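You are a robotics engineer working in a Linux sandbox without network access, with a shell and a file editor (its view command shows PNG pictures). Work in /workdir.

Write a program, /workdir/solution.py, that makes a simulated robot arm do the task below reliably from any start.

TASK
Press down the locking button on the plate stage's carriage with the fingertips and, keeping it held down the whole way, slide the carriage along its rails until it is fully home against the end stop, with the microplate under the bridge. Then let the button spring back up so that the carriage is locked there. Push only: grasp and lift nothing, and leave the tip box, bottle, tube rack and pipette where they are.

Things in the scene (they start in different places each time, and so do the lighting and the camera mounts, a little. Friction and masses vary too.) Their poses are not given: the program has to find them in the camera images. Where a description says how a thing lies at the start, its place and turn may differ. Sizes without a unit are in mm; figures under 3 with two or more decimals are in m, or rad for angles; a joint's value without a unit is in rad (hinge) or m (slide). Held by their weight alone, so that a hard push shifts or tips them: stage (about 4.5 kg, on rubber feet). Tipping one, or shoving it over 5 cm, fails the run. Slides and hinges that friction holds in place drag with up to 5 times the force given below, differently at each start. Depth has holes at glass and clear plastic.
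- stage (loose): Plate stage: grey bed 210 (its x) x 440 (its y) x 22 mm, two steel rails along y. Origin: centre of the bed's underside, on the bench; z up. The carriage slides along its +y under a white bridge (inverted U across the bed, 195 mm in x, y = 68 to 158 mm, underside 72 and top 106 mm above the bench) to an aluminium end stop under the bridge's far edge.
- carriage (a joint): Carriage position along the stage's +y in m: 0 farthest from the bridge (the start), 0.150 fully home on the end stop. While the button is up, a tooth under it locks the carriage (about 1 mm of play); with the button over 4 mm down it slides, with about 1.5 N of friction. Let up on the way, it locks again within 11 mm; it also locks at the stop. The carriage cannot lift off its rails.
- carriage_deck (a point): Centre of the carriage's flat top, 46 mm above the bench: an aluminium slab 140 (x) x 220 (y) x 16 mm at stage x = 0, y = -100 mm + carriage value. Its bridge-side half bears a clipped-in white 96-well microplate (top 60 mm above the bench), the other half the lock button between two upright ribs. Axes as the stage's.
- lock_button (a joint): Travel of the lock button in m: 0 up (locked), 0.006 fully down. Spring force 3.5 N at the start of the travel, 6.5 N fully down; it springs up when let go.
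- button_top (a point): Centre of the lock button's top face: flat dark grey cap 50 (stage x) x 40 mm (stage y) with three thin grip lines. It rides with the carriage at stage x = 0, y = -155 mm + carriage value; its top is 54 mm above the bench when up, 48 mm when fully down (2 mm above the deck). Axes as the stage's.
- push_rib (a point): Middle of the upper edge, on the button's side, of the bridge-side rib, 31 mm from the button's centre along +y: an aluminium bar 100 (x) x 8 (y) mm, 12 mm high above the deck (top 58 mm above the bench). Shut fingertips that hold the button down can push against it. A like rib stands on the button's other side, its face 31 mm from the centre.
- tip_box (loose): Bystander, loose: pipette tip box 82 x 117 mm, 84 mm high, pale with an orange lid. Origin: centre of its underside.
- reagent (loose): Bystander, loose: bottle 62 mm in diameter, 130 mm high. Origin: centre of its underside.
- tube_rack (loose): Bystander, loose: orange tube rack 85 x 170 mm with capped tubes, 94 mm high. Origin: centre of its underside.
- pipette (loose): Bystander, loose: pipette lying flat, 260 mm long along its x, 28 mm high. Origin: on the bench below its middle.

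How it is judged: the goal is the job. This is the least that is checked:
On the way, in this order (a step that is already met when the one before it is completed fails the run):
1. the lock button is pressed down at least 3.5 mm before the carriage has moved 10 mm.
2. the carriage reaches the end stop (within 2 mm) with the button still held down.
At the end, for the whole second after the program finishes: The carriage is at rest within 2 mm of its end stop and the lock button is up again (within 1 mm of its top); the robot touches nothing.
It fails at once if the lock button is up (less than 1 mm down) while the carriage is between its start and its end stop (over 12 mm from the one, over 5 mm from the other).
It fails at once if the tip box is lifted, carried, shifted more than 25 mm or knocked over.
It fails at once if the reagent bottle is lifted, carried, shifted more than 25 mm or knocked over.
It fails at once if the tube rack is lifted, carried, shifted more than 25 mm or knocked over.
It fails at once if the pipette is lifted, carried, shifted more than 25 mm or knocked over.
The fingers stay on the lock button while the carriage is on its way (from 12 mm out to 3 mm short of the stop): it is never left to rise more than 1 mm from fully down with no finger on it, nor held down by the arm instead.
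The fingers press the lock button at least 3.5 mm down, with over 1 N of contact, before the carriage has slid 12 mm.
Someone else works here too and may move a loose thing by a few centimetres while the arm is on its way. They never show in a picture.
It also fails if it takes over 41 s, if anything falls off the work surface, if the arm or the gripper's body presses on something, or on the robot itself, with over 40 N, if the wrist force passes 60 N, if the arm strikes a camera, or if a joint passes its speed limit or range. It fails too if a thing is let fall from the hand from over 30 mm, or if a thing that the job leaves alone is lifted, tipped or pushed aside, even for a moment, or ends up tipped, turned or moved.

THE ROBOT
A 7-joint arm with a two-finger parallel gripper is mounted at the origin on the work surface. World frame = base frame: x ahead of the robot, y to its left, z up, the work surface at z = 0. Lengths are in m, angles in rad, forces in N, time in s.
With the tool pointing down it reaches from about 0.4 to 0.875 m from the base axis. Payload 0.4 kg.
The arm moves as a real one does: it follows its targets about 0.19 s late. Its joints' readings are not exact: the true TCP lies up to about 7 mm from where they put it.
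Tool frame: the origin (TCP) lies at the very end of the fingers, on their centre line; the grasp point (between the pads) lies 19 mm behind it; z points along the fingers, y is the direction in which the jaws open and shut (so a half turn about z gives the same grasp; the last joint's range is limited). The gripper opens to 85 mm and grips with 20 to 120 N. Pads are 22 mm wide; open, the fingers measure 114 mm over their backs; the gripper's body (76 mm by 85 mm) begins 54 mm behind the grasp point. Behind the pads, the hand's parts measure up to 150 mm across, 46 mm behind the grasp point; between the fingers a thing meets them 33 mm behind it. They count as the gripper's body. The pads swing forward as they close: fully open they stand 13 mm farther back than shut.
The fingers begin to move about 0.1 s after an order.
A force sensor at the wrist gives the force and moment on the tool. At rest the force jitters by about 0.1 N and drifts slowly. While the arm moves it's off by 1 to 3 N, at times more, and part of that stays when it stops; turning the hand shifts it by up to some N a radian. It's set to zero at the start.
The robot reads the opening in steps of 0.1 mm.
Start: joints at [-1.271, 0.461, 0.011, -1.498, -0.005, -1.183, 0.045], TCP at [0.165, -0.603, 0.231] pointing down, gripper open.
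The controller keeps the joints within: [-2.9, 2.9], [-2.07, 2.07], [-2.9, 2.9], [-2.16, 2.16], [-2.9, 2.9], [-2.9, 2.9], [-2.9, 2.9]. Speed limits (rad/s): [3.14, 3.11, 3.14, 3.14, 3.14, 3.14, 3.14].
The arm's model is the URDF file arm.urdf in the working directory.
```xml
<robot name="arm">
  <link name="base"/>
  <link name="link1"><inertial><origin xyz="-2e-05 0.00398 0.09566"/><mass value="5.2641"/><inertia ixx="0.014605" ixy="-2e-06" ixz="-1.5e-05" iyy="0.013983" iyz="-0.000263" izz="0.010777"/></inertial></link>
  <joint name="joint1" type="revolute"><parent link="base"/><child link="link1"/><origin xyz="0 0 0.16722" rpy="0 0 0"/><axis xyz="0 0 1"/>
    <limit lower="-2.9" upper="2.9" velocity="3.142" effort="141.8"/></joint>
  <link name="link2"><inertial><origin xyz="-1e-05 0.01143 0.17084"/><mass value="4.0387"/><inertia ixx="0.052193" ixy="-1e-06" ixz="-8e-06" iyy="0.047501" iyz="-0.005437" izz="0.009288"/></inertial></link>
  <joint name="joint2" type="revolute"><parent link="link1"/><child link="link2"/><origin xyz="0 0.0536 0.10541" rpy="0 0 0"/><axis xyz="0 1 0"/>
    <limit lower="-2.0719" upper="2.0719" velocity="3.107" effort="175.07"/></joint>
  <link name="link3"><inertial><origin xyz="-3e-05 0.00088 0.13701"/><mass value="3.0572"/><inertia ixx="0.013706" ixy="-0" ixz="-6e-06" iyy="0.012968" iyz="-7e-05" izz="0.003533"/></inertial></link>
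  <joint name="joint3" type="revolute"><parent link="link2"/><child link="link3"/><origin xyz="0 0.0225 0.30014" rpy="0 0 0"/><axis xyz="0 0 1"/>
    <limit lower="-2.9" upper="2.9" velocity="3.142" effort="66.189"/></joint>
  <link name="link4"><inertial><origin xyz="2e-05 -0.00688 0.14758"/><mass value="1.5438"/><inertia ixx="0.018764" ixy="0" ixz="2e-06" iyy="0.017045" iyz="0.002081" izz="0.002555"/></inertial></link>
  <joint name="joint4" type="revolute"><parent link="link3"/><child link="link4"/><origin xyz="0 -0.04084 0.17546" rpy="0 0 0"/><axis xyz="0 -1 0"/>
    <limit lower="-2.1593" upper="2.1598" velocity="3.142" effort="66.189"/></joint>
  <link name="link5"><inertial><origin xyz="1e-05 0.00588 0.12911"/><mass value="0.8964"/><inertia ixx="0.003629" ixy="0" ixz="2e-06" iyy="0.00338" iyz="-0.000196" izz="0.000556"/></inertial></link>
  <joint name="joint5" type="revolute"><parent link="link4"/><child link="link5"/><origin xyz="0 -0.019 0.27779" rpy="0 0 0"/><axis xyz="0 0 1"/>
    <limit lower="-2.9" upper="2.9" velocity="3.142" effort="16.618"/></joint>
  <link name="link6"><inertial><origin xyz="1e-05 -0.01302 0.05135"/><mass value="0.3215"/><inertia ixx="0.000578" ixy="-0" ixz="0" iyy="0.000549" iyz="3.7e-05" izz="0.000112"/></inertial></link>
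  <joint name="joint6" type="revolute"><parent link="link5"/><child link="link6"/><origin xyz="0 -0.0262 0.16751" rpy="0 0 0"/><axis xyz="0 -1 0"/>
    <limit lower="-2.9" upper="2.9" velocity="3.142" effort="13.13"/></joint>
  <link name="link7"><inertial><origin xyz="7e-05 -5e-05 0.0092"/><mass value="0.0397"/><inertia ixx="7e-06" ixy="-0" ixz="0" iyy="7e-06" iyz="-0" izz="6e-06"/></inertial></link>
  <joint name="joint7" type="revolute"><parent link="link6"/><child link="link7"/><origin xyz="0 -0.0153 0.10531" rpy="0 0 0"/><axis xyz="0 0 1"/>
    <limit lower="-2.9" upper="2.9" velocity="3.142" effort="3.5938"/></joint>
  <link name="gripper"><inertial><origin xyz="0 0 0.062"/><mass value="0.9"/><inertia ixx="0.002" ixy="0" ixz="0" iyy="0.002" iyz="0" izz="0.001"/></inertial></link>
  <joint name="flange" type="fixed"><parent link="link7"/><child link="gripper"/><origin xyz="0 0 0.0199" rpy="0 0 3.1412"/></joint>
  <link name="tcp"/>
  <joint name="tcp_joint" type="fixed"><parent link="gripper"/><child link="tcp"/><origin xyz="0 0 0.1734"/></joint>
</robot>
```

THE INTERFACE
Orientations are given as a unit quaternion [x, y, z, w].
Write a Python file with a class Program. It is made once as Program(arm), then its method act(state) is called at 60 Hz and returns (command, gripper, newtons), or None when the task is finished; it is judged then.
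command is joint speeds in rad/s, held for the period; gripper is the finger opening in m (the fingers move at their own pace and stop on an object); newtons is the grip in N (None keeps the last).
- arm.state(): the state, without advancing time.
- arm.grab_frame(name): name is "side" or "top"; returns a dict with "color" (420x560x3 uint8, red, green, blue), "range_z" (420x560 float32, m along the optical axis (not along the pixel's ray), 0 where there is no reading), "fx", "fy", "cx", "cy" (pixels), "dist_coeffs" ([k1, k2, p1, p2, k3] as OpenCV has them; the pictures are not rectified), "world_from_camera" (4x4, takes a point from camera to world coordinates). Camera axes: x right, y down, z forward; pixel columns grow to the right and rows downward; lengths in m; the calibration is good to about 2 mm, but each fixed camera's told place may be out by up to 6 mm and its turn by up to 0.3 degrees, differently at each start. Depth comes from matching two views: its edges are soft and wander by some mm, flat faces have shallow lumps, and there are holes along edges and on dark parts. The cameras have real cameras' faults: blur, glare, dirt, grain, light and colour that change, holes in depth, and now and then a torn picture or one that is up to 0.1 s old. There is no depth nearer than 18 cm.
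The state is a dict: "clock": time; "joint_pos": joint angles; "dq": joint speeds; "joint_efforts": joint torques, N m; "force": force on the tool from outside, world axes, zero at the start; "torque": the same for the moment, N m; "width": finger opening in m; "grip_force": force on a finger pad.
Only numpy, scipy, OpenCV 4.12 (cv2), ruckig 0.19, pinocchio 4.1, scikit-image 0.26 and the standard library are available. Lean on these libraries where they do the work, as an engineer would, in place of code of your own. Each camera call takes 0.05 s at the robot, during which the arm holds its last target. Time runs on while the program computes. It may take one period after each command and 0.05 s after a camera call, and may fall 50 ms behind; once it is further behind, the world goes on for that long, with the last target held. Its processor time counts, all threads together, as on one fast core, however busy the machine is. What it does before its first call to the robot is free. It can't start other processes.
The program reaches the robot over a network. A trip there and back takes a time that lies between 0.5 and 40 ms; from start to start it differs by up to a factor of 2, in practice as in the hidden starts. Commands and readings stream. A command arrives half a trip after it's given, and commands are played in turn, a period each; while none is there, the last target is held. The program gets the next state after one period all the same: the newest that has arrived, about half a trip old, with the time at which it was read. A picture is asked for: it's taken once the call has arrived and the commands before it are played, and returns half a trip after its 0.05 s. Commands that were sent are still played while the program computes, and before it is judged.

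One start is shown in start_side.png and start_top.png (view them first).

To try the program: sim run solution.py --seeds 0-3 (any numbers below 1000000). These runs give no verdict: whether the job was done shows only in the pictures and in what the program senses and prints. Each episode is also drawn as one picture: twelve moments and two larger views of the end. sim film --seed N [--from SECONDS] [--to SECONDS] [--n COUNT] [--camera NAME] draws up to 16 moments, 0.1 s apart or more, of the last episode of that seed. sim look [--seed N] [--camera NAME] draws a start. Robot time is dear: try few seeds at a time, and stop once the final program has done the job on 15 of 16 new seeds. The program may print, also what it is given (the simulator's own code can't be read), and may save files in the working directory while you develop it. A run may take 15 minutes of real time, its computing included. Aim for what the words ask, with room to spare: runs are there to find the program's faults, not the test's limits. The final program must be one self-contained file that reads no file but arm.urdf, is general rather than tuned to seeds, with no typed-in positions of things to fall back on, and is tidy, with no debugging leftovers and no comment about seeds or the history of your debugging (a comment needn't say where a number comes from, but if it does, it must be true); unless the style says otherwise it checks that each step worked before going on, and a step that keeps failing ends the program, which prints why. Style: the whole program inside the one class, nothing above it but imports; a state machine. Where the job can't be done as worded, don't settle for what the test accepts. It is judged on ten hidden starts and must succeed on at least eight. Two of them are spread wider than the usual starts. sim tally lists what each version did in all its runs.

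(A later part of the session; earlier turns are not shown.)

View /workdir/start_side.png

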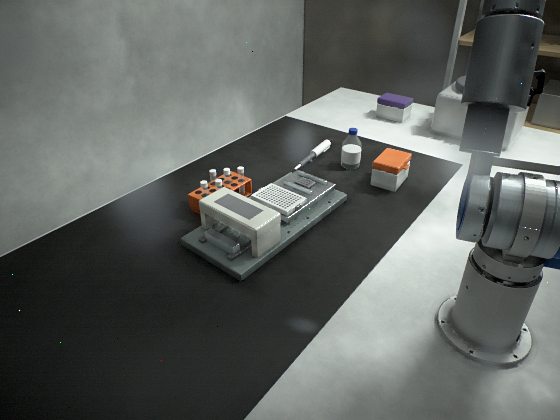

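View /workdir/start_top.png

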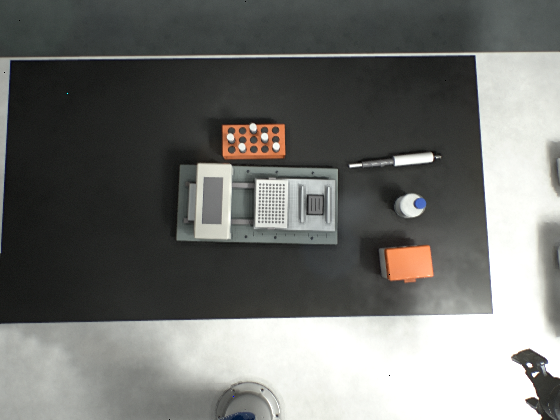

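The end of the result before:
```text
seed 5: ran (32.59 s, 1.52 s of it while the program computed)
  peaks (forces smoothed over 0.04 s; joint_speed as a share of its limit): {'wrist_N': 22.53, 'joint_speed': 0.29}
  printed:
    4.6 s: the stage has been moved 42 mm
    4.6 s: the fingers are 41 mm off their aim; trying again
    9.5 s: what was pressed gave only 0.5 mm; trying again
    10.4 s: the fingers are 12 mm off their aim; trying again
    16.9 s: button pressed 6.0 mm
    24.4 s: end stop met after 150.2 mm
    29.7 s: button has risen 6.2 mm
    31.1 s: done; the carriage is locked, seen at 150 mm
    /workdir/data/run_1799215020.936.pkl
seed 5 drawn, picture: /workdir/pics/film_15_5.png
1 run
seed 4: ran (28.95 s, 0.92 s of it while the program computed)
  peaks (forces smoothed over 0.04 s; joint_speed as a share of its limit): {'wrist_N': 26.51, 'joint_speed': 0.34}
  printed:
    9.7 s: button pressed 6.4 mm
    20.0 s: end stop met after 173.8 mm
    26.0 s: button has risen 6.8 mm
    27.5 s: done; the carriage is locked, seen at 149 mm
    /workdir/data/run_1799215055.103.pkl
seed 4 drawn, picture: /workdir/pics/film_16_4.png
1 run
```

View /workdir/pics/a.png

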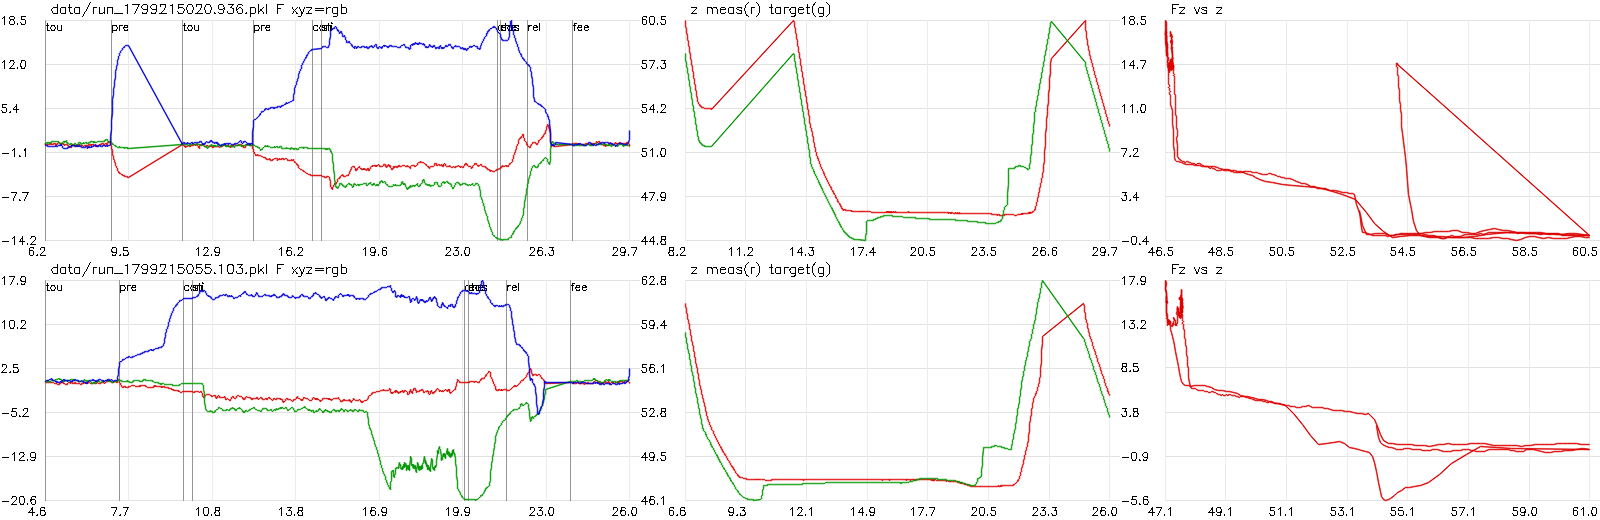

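```bash
cd /workdir; cat solution.py | sed -n 1,330p; awk 'length>115' solution.py
```

```bash
cd /workdir; sim run solution.py --seeds 100-103
```

```text
from collections import Counter, deque

import cv2
import numpy as np
import pinocchio as pin
from ruckig import InputParameter, Ruckig, Synchronization, Trajectory
from scipy.optimize import least_squares
from scipy.spatial.transform import Rotation


class Program:
    """Holds the plate stage's lock button down and slides the carriage home.

    locate -> approach -> touch -> press -> confirm -> slide -> check_home -> ease
           -> release -> start_feel -> feel -> verify

    The cameras find the stage; the wrist force guides everything done in contact.
    Each state is a method that is called once a period. It advances the joint target
    and, when it is through, names the next state. The state "moving" plays the free moves
    between them, and "unjam" frees a carriage that is held up. Units are m, rad, N and s.
    """

    DT = 1 / 60
    CAMERAS = ("top", "side")

    # The stage, in its own frame. A box is (half width in x, y from, y to, z from, z to).
    BED = (0.105, -0.220, 0.220, -0.050, 0.022)
    DECK = (0.070, -0.210, 0.010, -0.050, 0.046)
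    PLATE = (0.064, -0.083, 0.003, -0.050, 0.060)
    BRIDGE = (0.0975, 0.068, 0.158, 0.072, 0.106)
    BUTTON_Y = -0.155
    BUTTON_TOP = 0.054
    STROKE = 0.150

    # Search for the stage in a height map of the bench.
    MAP_CORNER = np.array([0.05, -0.70])
    MAP_SHAPE = (110, 140)
    MAP_CELL = 0.010
    HEIGHT_BANDS = (-0.012, 0.011, 0.035, 0.075, 0.095, 0.118)

    # The hand.
    TRAVEL_HEIGHT = 0.210
    HOVER_HEIGHT = 0.076
    UPRIGHT_REACH = 0.445
    WRIST_LENGTH = 0.299
    GRIP = 40.0

    # In contact, a joint that reverses sticks until its target has crossed a friction band.
    # The half width of that band is fed forward for the joints that set the fingers' height.
    FRICTION_BAND = np.array([0.0, 4.0e-3, 0.0, 2.3e-3, 0.0, 1.0e-3, 0.0])
    REVERSAL_TRAVEL = 0.3e-3

    # Forces in contact.
    TOUCH_FORCE = 2.0
    BOTTOM_FORCE = 10.5
    HOLD_FORCE = 15.0
    STOP_FORCE = 12.5
    SEAT_FORCE = 4.0
    ABORT_FORCE = 42.0

    # Where to aim along the rails, from the button's centre, after each miss.
    AIMS = (0.0, -0.012, 0.012)

    # Two sightings farther apart than this mean that the stage has been moved.
    MOVED = 0.008

    # When to leave off, so that the hand is clear before the time allowed is over.
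    TIME_LIMIT = 37.5

    def __init__(self, arm):
        self.arm = arm
        self.model = pin.buildModelFromUrdf("arm.urdf")
        self.data = self.model.createData()
        self.tcp_frame = self.model.getFrameId("tcp")
        self.templates = self._make_templates()
        self.levelling = {}
        self.stage = None
        self.failures = Counter()
        self.misses = 0
        self.forces = deque(maxlen=4)
        self.force_zero = np.zeros(3)
        self.hold_force = self.HOLD_FORCE
        self.servoing = False
        self.q = np.array(arm.state()["joint_pos"])
        self.now = 0.0
        self._enter(self._locate)

    def act(self, state):
        self.now = state["clock"]
        self.sensed = state
        self.tcp = self._pose(state["joint_pos"]).translation
        self.forces.append(np.array(state["force"]))
        previous = self.q.copy()
        if self.servoing and np.linalg.norm(self._force()) > self.ABORT_FORCE:
            self._give_up("the force on the fingers is too high")
        elif self.servoing and self.now > self.TIME_LIMIT:
            self._give_up("time is up")
        self.state()
        if self.state is None:
            return None
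        return (self.q - previous) / self.DT, 0.0, self.GRIP

    # ---------------------------------------------------------------- transitions

    def _enter(self, state):
        self.state = state
        self.entered = self.now
        self.held_since = None

    def _elapsed(self):
        return self.now - self.entered

    def _held(self, condition, seconds):
        """Whether the condition has been true, without a break, for so long."""
        if not condition:
            self.held_since = None
            return False
        if self.held_since is None:
            self.held_since = self.now
        return self.now - self.held_since >= seconds

    def _may_retry(self, reason, tries=3):
        """Counts a failure of the present state. After too many it gives up and returns False."""
        self.failures[self.state] += 1
        if self.failures[self.state] >= tries:
            self._give_up(reason)
            return False
        print(f"{self.now:.1f} s: {reason}; trying again")
        return True

    def _approach_again(self, reason):
        if self._may_retry(reason):
            self._move(self._raised(self.HOVER_HEIGHT), self._approach)

    def _give_up(self, reason):
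        print(f"{self.now:.1f} s: giving up: {reason}")
        self._move(self._raised(self.TRAVEL_HEIGHT), None)

    # --------------------------------------------------------------------- states

    def _locate(self):
        """Finds the stage and sets off for a point high above the button."""
        self.stage = self._find_stage()
        if self.stage is None:
            self._may_retry("the stage is not to be seen", tries=6)
        else:
            self._move(self._over_button(self.TRAVEL_HEIGHT), self._approach)

    def _approach(self):
        """Looks again, as the stage may have been moved, and lines up just over the button."""
        stage = self._find_stage()
        if stage is None:
            self._may_retry("the stage is lost from sight", tries=8)
            return
        if self._gap(stage, self.stage) > self.MOVED:
            print(f"{self.now:.1f} s: the stage has been moved {self._gap(stage, self.stage) * 1e3:.0f} mm")
            self.misses = 0
        self.stage = stage
        hover = self._over_button(self.HOVER_HEIGHT)
        error = np.linalg.norm(self._pose(hover).translation - self._pose(self.q).translation)
        if self.tcp[2] > (self.HOVER_HEIGHT + self.TRAVEL_HEIGHT) / 2:
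            self._move(hover, self._approach)
        elif error > 0.004:
            if self._may_retry(f"the fingers are {error * 1e3:.0f} mm off their aim", tries=8):
                self._move(hover, self._approach)
        elif self.sensed["width"] > 0.003:
            self._may_retry("the fingers have not shut", tries=8)
        else:
            self._start_servo(self._touch)

    def _touch(self):
        """Descends until the fingertips meet something."""
        self._servo([0.0, 0.0, -0.009])
        if self._force()[2] > self.TOUCH_FORCE:
            self.touch_height = self.tcp[2]
            self._enter(self._press)
        elif self.tcp[2] < self.BUTTON_TOP - 0.018:
            self._approach_again("nothing is under the fingers")

    def _press(self):
        """Presses the button to the bottom; its travel tells it from the deck and the ribs."""
        self._servo([0.0, 0.0, self._hold_speed()])
        if self._held(self._force()[2] > self.BOTTOM_FORCE, 0.5):
            travel = self.touch_height - self.tcp[2]
            if travel > 0.004:
                print(f"{self.now:.1f} s: button pressed {travel * 1e3:.1f} mm")
                self._enter(self._confirm)
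            else:
                self.misses += 1
                self._approach_again(f"what was pressed gave only {travel * 1e3:.1f} mm")
        elif self._elapsed() > 7.0:
            self._approach_again("the button does not bottom out")

    def _confirm(self):
        """Checks that the rails still lie where the slide is about to go."""
        stage = self._find_stage()
        if stage is None:
            self._may_retry("the stage is lost from sight", tries=6)
        elif self._gap(stage, self.stage) > self.MOVED:
            self._approach_again("the stage has been moved")
        else:
            self.slide_start = self.tcp.copy()
            self._enter(self._slide)

    def _slide(self):
        """Pushes along the rails, with the button held down, until something pushes back.

        The fingers draw the carriage by friction or, if they slip, by the rib, so they
        may go farther than it does. The push pauses if the press on the button fades.
        """
        _, along, up = self._force()
        speed = np.interp(self._travel(), [self.STROKE - 0.020, self.STROKE - 0.005], [0.028, 0.010])
        speed *= min(self._elapsed(), 1.0)
        speed *= np.clip((up - 6.0) / 4.0, 0.0, 1.0)
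        speed *= np.clip((self.STOP_FORCE + 2.0 + along) / 5.0, -0.3, 1.0)
        self._servo([self._side_speed(), speed, self._hold_speed()])
        if self._held(-along > self.STOP_FORCE, 0.25):
            self._enter(self._check_home)
        elif self._travel() > self.STROKE + 0.045:
            self._give_up("the end stop was not met")

    def _check_home(self):
        """Checks, before letting go, that it is the end stop that has been met."""
        travel, carriage = self._travel(), self._find_carriage()
        if travel > self.STROKE - 0.004 and carriage > self.STROKE - 0.007:
            print(f"{self.now:.1f} s: end stop met after {travel * 1e3:.1f} mm")
            self._enter(self._ease)
        elif self._may_retry(f"the carriage is held up at {carriage * 1e3:.0f} mm"):
            self._enter(self._unjam)

    def _unjam(self):
        """Takes the push off the locking tooth and presses the button harder."""
        self.hold_force = self.HOLD_FORCE + 6.0
        self._servo([self._side_speed(), self._back_off_speed(1.0), self._hold_speed()])
        if self._elapsed() > 2.0:
            self._enter(self._slide)

    def _ease(self):
        """Takes most of the push off; what is left keeps the carriage on the stop."""
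        self._servo([self._side_speed(), self._back_off_speed(self.SEAT_FORCE), self._hold_speed()])
        if -self._force()[1] < self.SEAT_FORCE + 2.5 or self._elapsed() > 3.0:
            self.bottom_height = self.tcp[2]
            self._enter(self._release)

    def _release(self):
        """Rises, the button following, until clear of the ribs; then centres over the button."""
        self._servo([0.0, self._back_off_speed(self.SEAT_FORCE), 0.008])
        if self.tcp[2] > self.bottom_height + 0.011:
            centre = self.slide_start + self.STROKE * self._axes(self.stage)[:, 1]
            centre[2] = self.bottom_height + 0.016
            self._move(self._shifted(centre), self._start_feel)

    def _start_feel(self):
        """Zeroes the force afresh, now that the fingers are free."""
        self._start_servo(self._feel)

    def _feel(self):
        """Touches the button lightly to check that it is up, which means that it has locked."""
        self._servo([0.0, 0.0, -0.005])
        rise = self.tcp[2] - self.bottom_height
        if self._force()[2] < self.TOUCH_FORCE and rise > -0.002:
            return
        if rise > 0.0045:
            print(f"{self.now:.1f} s: button has risen {rise * 1e3:.1f} mm")
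            self._move(self._raised(self.TRAVEL_HEIGHT), self._verify)
        elif self._may_retry(f"the button has risen only {rise * 1e3:.1f} mm", tries=2):
            self._enter(self._slide)

    def _verify(self):
        """Checks, with the hand out of the way, that the carriage has stayed home."""
        carriage = self._find_carriage()
        if carriage > self.STROKE - 0.007:
            print(f"{self.now:.1f} s: done; the carriage is locked, seen at {carriage * 1e3:.0f} mm")
            self._enter(None)
        else:
            self._may_retry(f"the carriage is seen at {carriage * 1e3:.0f} mm, short of the stop")

    def _moving(self):
        """Plays a joint move and waits for the arm to catch up."""
        self.path_time += self.DT
        self.q = np.array(self.path.at_time(min(self.path_time, self.path.duration))[0])
        settled = np.abs(self.sensed["dq"]).max() < 0.01
        late = self.path_time - self.path.duration
        if late > 1.5 or (late > 0.3 and settled):
            self._enter(self.after_move)

    # --------------------------------------------------------------------- motion

    def _pose(self, q):
        pin.framesForwardKinematics(self.model, self.data, np.asarray(q))
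        return self.data.oMf[self.tcp_frame].copy()

    def _solve(self, goal, q, steps):
        """Inverse kinematics by damped Newton steps; joint 3 stays put, which keeps the elbow up."""
        q = q.copy()
        free = [0, 1, 3, 4, 5, 6]
        for _ in range(steps):
            error = pin.log6(self._pose(q).actInv(goal)).vector
            jac = pin.computeFrameJacobian(self.model, self.data, q, self.tcp_frame)[:, free]
            step = jac.T @ np.linalg.solve(jac @ jac.T + 1e-6 * np.eye(6), error)
            q[free] += step / max(1.0, np.abs(step).max() / 0.2)
            q = np.clip(q, self.model.lowerPositionLimit + 0.015, self.model.upperPositionLimit - 0.015)
        return q

    def _over_button(self, height):
        """Joint angles that put the fingertips over the button, the jaws across the rails.

        Close to the base the hand leans, so that the elbow stays short of its limit.
        """
        axes = self._axes(self.stage)
        button = self._button(self.stage) + self.AIMS[self.misses % len(self.AIMS)] * axes[:2, 1]
        track = button + np.outer(np.linspace(0.0, self.STROKE, 6), axes[:2, 1])
        nearest = track[np.argmin(np.linalg.norm(track, axis=1))]
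        reach = np.linalg.norm(nearest)
        lean = np.arcsin(np.clip((self.UPRIGHT_REACH - reach) / self.WRIST_LENGTH, 0.0, 0.3))
        tilt = Rotation.from_rotvec(lean / reach * np.array([-nearest[1], nearest[0], 0.0]))
        guess = self.q.copy()
        guess[0] = np.arctan2(button[1], button[0])
        along = axes[:, 1] * np.copysign(1.0, axes[:, 1] @ self._pose(guess).rotation[:, 0])
        down = np.array([0.0, 0.0, -1.0])
        rotation = tilt.as_matrix() @ np.column_stack([along, np.cross(down, along), down])
        return self._solve(pin.SE3(rotation, np.append(button, height)), guess, 40)

    def _shifted(self, position):
        """Joint angles that put the fingertips there without turning the hand."""
        return self._solve(pin.SE3(self._pose(self.q).rotation, position), self.q, 20)

    def _raised(self, height):
        return self._shifted(np.append(self._pose(self.q).translation[:2], height))
```

```text
seed 100: ran (26.09 s, 0.8 s of it while the program computed)
  peaks (forces smoothed over 0.04 s; joint_speed as a share of its limit): {'wrist_N': 23.24, 'joint_speed': 0.31}
  printed:
    10.0 s: button pressed 6.0 mm
    17.9 s: end stop met after 150.2 mm
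    23.3 s: button has risen 6.2 mm
    24.7 s: done; the carriage is locked, seen at 149 mm
seed 101: ran (26.07 s, 0.95 s of it while the program computed)
  peaks (forces smoothed over 0.04 s; joint_speed as a share of its limit): {'wrist_N': 19.45, 'joint_speed': 0.29}
  printed:
    10.1 s: button pressed 6.0 mm
    18.0 s: end stop met after 153.0 mm
    23.2 s: button has risen 6.2 mm
    24.7 s: done; the carriage is locked, seen at 150 mm
seed 102: ran (25.53 s, 0.85 s of it while the program computed)
  peaks (forces smoothed over 0.04 s; joint_speed as a share of its limit): {'wrist_N': 19.8, 'joint_speed': 0.29}
  printed:
    9.8 s: button pressed 6.0 mm
    17.5 s: end stop met after 152.5 mm
    22.6 s: button has risen 6.1 mm
    24.1 s: done; the carriage is locked, seen at 149 mm
seed 103: ran (25.04 s, 0.97 s of it while the program computed)
  peaks (forces smoothed over 0.04 s; joint_speed as a share of its limit): {'wrist_N': 20.16, 'joint_speed': 0.32}
  printed:
    9.7 s: button pressed 6.0 mm
    17.1 s: end stop met after 152.1 mm
    22.2 s: button has risen 6.2 mm
    23.7 s: done; the carriage is locked, seen at 150 mm
seed 100 drawn, picture: /workdir/pics/film_20_100.png
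seed 101 drawn, picture: /workdir/pics/film_20_101.png
seed 102 drawn, picture: /workdir/pics/film_20_102.png
seed 103 drawn, picture: /workdir/pics/film_20_103.png
4 run
```

View /workdir/pics/film_20_101.png

```bash
cd /workdir; sim run solution.py --seeds 104-109 | grep -v drawn
```

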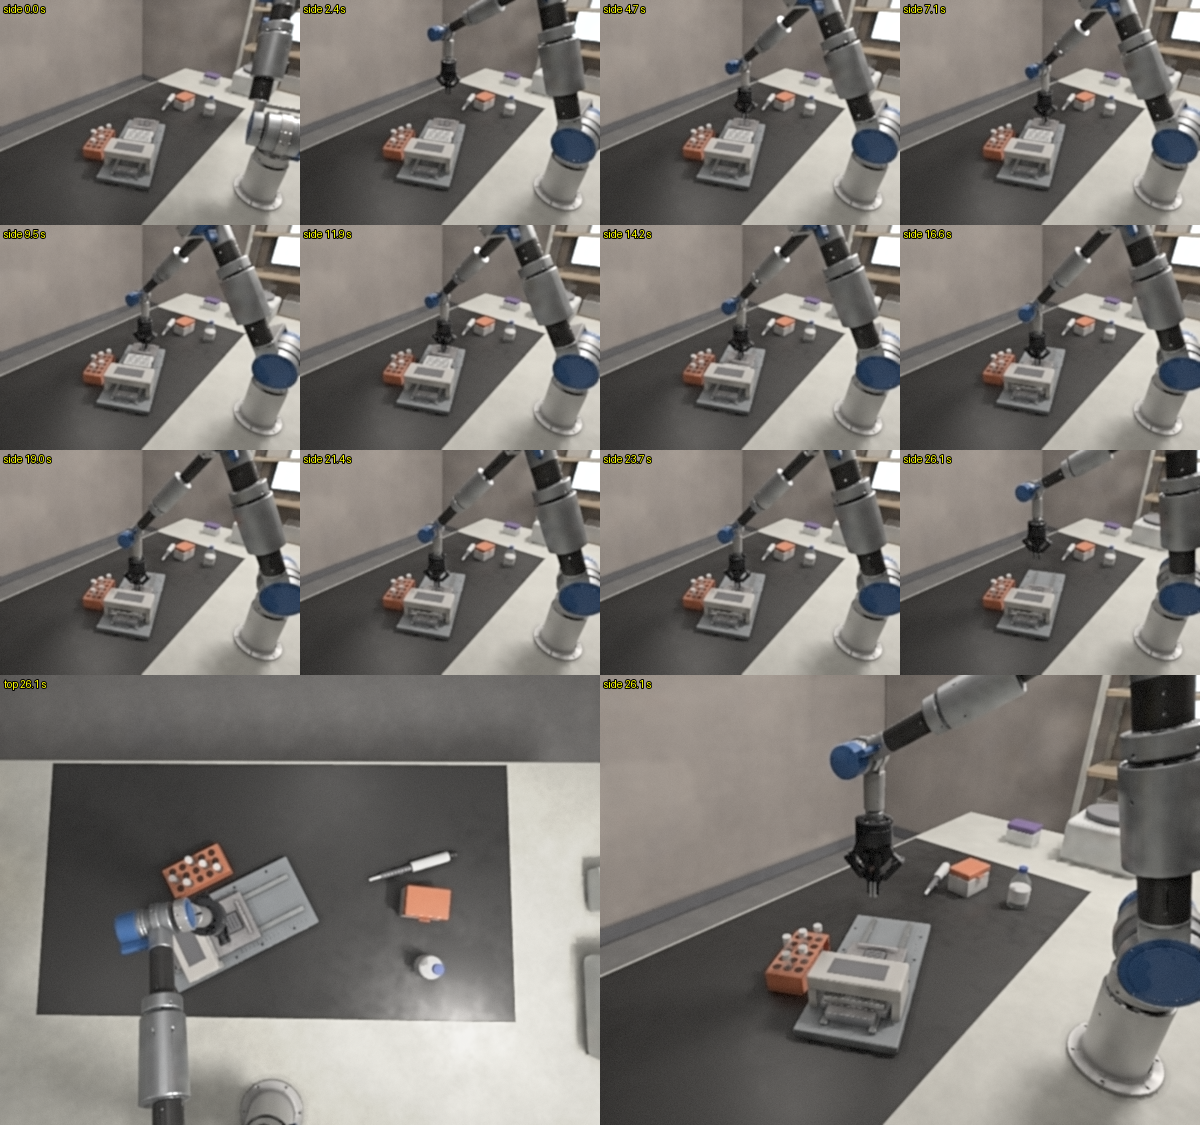

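```text
seed 104: ran (25.38 s, 1.06 s of it while the program computed)
  peaks (forces smoothed over 0.04 s; joint_speed as a share of its limit): {'wrist_N': 22.98, 'joint_speed': 0.29}
  printed:
    10.1 s: button pressed 5.9 mm
    17.4 s: end stop met after 150.2 mm
    22.6 s: button has risen 6.1 mm
    24.0 s: done; the carriage is locked, seen at 150 mm
seed 105: ran (25.98 s, 0.91 s of it while the program computed)
  peaks (forces smoothed over 0.04 s; joint_speed as a share of its limit): {'wrist_N': 21.01, 'joint_speed': 0.32}
  printed:
    9.8 s: button pressed 6.1 mm
    17.8 s: end stop met after 155.3 mm
    23.2 s: button has risen 6.2 mm
    24.6 s: done; the carriage is locked, seen at 149 mm
seed 106: ran (24.66 s, 0.98 s of it while the program computed)
  peaks (forces smoothed over 0.04 s; joint_speed as a share of its limit): {'wrist_N': 19.2, 'joint_speed': 0.38}
  printed:
    9.6 s: button pressed 6.1 mm
    16.8 s: end stop met after 151.4 mm
    21.8 s: button has risen 6.2 mm
    23.3 s: done; the carriage is locked, seen at 150 mm
seed 107: ran (26.99 s, 1.07 s of it while the program computed)
  peaks (forces smoothed over 0.04 s; joint_speed as a share of its limit): {'wrist_N': 19.51, 'joint_speed': 0.29}
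  printed:
    10.6 s: button pressed 6.1 mm
    18.7 s: end stop met after 153.0 mm
    24.2 s: button has risen 6.2 mm
    25.6 s: done; the carriage is locked, seen at 149 mm
seed 108: ran (26.67 s, 1.03 s of it while the program computed)
  peaks (forces smoothed over 0.04 s; joint_speed as a share of its limit): {'wrist_N': 19.86, 'joint_speed': 0.33}
  printed:
    10.2 s: button pressed 6.1 mm
    18.3 s: end stop met after 151.1 mm
    23.9 s: button has risen 6.3 mm
    25.3 s: done; the carriage is locked, seen at 150 mm
seed 109: ran (25.77 s, 0.94 s of it while the program computed)
  peaks (forces smoothed over 0.04 s; joint_speed as a share of its limit): {'wrist_N': 23.5, 'joint_speed': 0.29}
  printed:
    10.1 s: button pressed 6.1 mm
    17.7 s: end stop met after 150.2 mm
    22.9 s: button has risen 6.1 mm
    24.4 s: done; the carriage is locked, seen at 150 mm
6 run
```

```bash
cd /workdir; sim run solution.py --seeds 110-115 | grep -v drawn; sim tally
python3 - <<'E'
import cv2,glob,numpy as np
ims=[cv2.imread(sorted(glob.glob(f'pics/film_*_{s}.png'))[-1])[740:1060,60:560] for s in range(100,116)]
cv2.imwrite('pics/a.png',np.vstack([np.hstack(ims[i:i+4]) for i in range(0,16,4)]))
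E
```

View /workdir/pics/a.png

```text
seed 110: ran (26.93 s, 0.92 s of it while the program computed)
  peaks (forces smoothed over 0.04 s; joint_speed as a share of its limit): {'wrist_N': 20.16, 'joint_speed': 0.32}
  printed:
    10.1 s: button pressed 6.1 mm
    18.4 s: end stop met after 155.2 mm
    24.1 s: button has risen 6.2 mm
    25.6 s: done; the carriage is locked, seen at 148 mm
seed 111: ran (25.68 s, 0.97 s of it while the program computed)
  peaks (forces smoothed over 0.04 s; joint_speed as a share of its limit): {'wrist_N': 19.51, 'joint_speed': 0.29}
  printed:
    10.1 s: button pressed 6.0 mm
    17.6 s: end stop met after 152.5 mm
    22.8 s: button has risen 6.2 mm
    24.3 s: done; the carriage is locked, seen at 150 mm
seed 112: ran (25.22 s, 1.07 s of it while the program computed)
  peaks (forces smoothed over 0.04 s; joint_speed as a share of its limit): {'wrist_N': 22.6, 'joint_speed': 0.3}
  printed:
    9.9 s: button pressed 6.0 mm
    17.2 s: end stop met after 150.2 mm
    22.4 s: button has risen 6.0 mm
    23.8 s: done; the carriage is locked, seen at 150 mm
seed 113: ran (25.72 s, 0.86 s of it while the program computed)
  peaks (forces smoothed over 0.04 s; joint_speed as a share of its limit): {'wrist_N': 20.91, 'joint_speed': 0.39}
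  printed:
    9.6 s: button pressed 6.2 mm
    17.7 s: end stop met after 159.0 mm
    22.8 s: button has risen 6.3 mm
    24.4 s: done; the carriage is locked, seen at 150 mm
seed 114: ran (24.73 s, 0.97 s of it while the program computed)
  peaks (forces smoothed over 0.04 s; joint_speed as a share of its limit): {'wrist_N': 20.68, 'joint_speed': 0.39}
  printed:
    9.6 s: button pressed 6.0 mm
    16.7 s: end stop met after 150.3 mm
    21.8 s: button has risen 6.1 mm
    23.3 s: done; the carriage is locked, seen at 149 mm
seed 115: ran (25.26 s, 0.88 s of it while the program computed)
  peaks (forces smoothed over 0.04 s; joint_speed as a share of its limit): {'wrist_N': 23.48, 'joint_speed': 0.32}
  printed:
    9.9 s: button pressed 5.9 mm
    17.3 s: end stop met after 150.2 mm
    22.4 s: button has risen 6.1 mm
    23.9 s: done; the carriage is locked, seen at 149 mm
6 run
version 1, dev/capture.py: 8 runs, on seeds 0-7; peak wrist force 0 N, highest fall 0 mm, largest shift of a thing to be left alone 0 mm
version 2, dev/run.py: 2 runs, on seeds 0-1; peak wrist force 34 N, highest fall 0 mm, largest shift of a thing to be left alone 0 mm
version 3, dev/run.py: 4 runs, on seeds 1-4; peak wrist force 23 N, highest fall 0 mm, largest shift of a thing to be left alone 0 mm
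version 4, dev/f1.py: 1 runs, on seeds 5; peak wrist force 22 N, highest fall 0 mm, largest shift of a thing to be left alone 0 mm
version 5, dev/f2.py: 1 runs, on seeds 4; peak wrist force 26 N, highest fall 0 mm, largest shift of a thing to be left alone 0 mm
version 6, solution.py as it stands: 16 runs, on seeds 100-115; peak wrist force 24 N, highest fall 0 mm, largest shift of a thing to be left alone 0 mm
```

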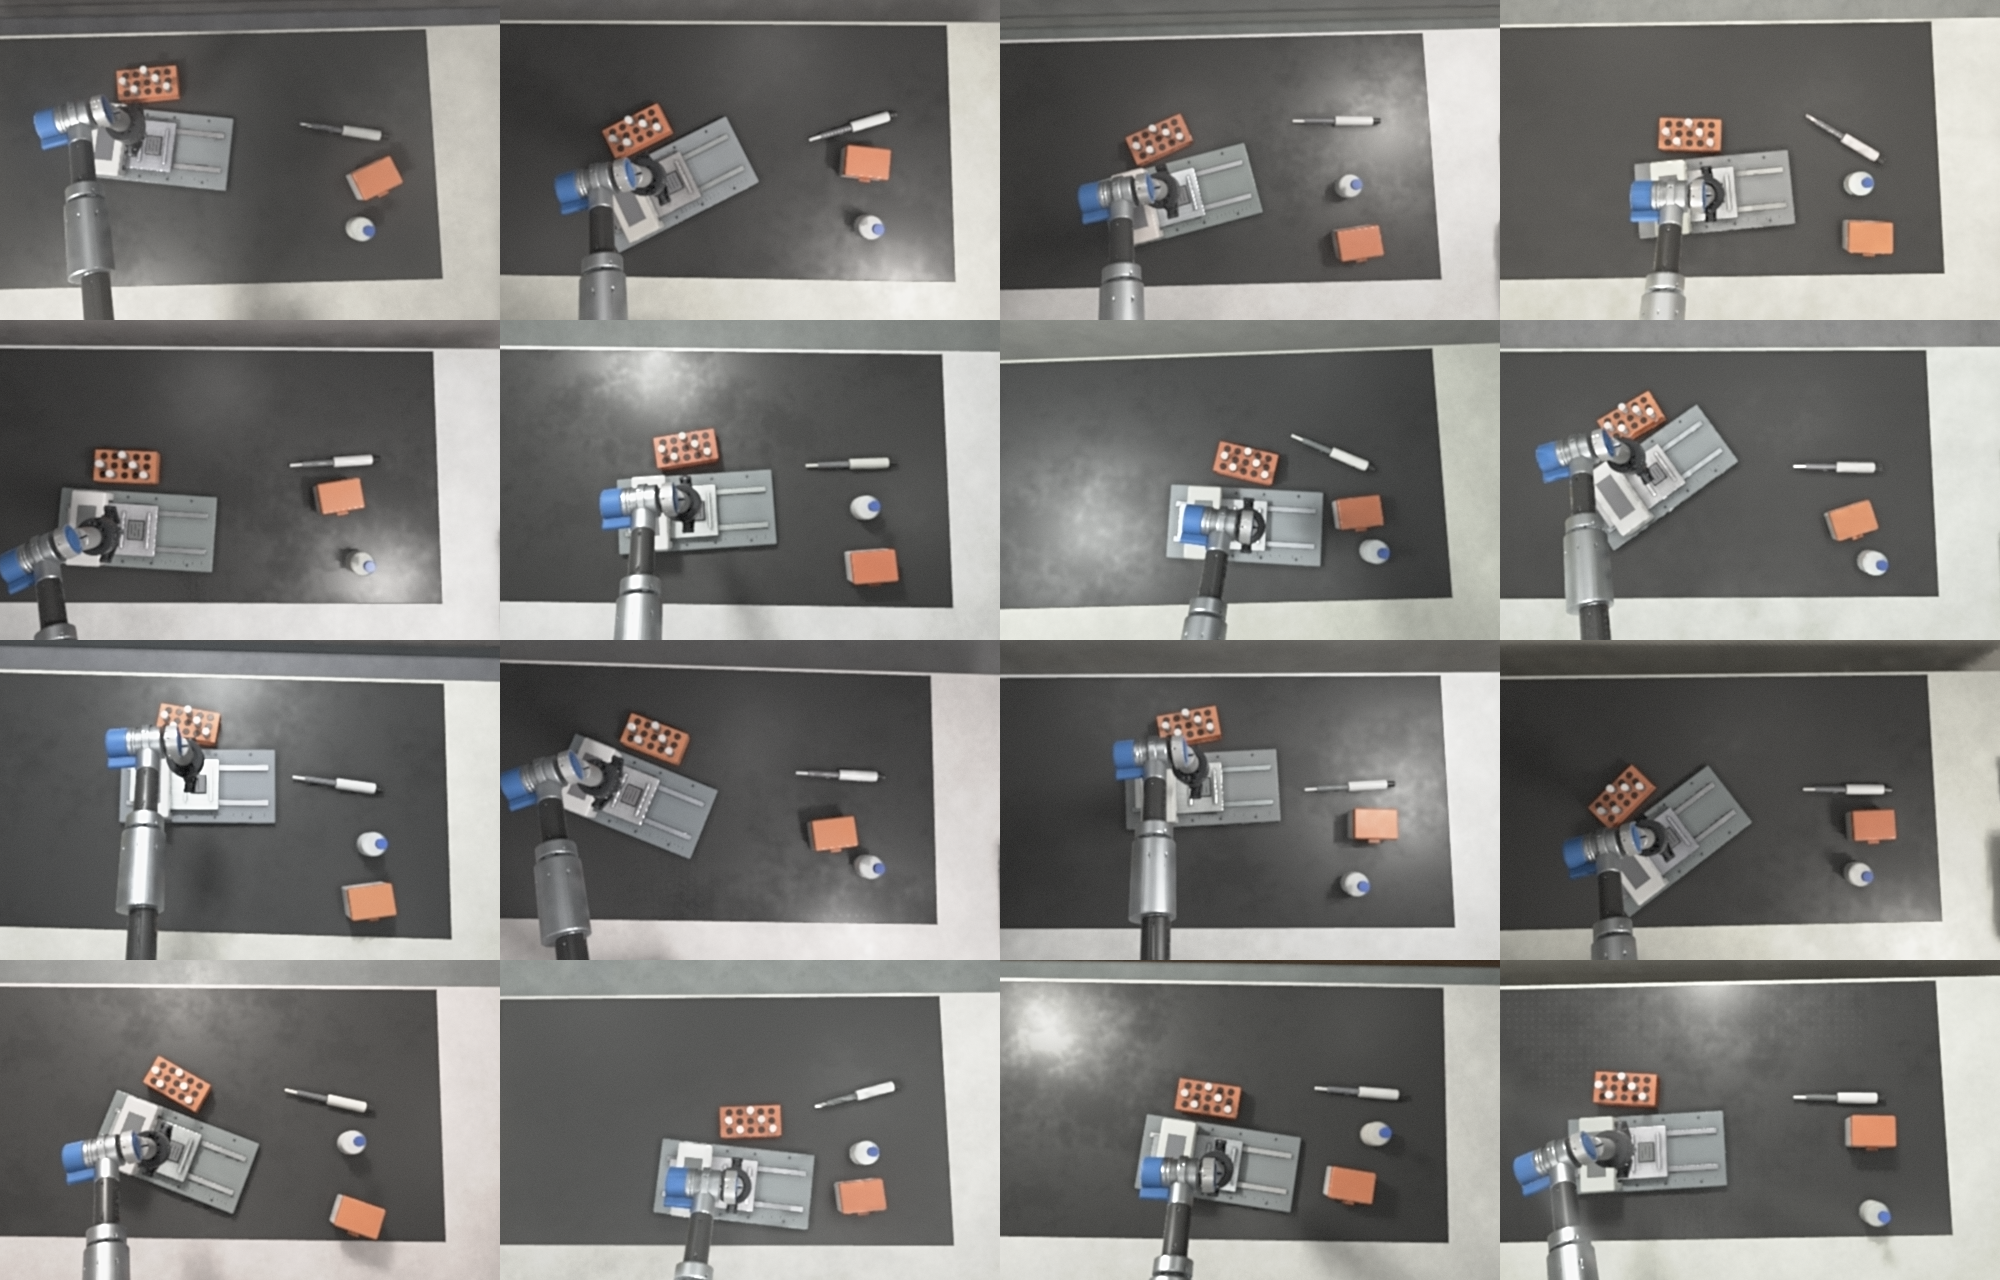

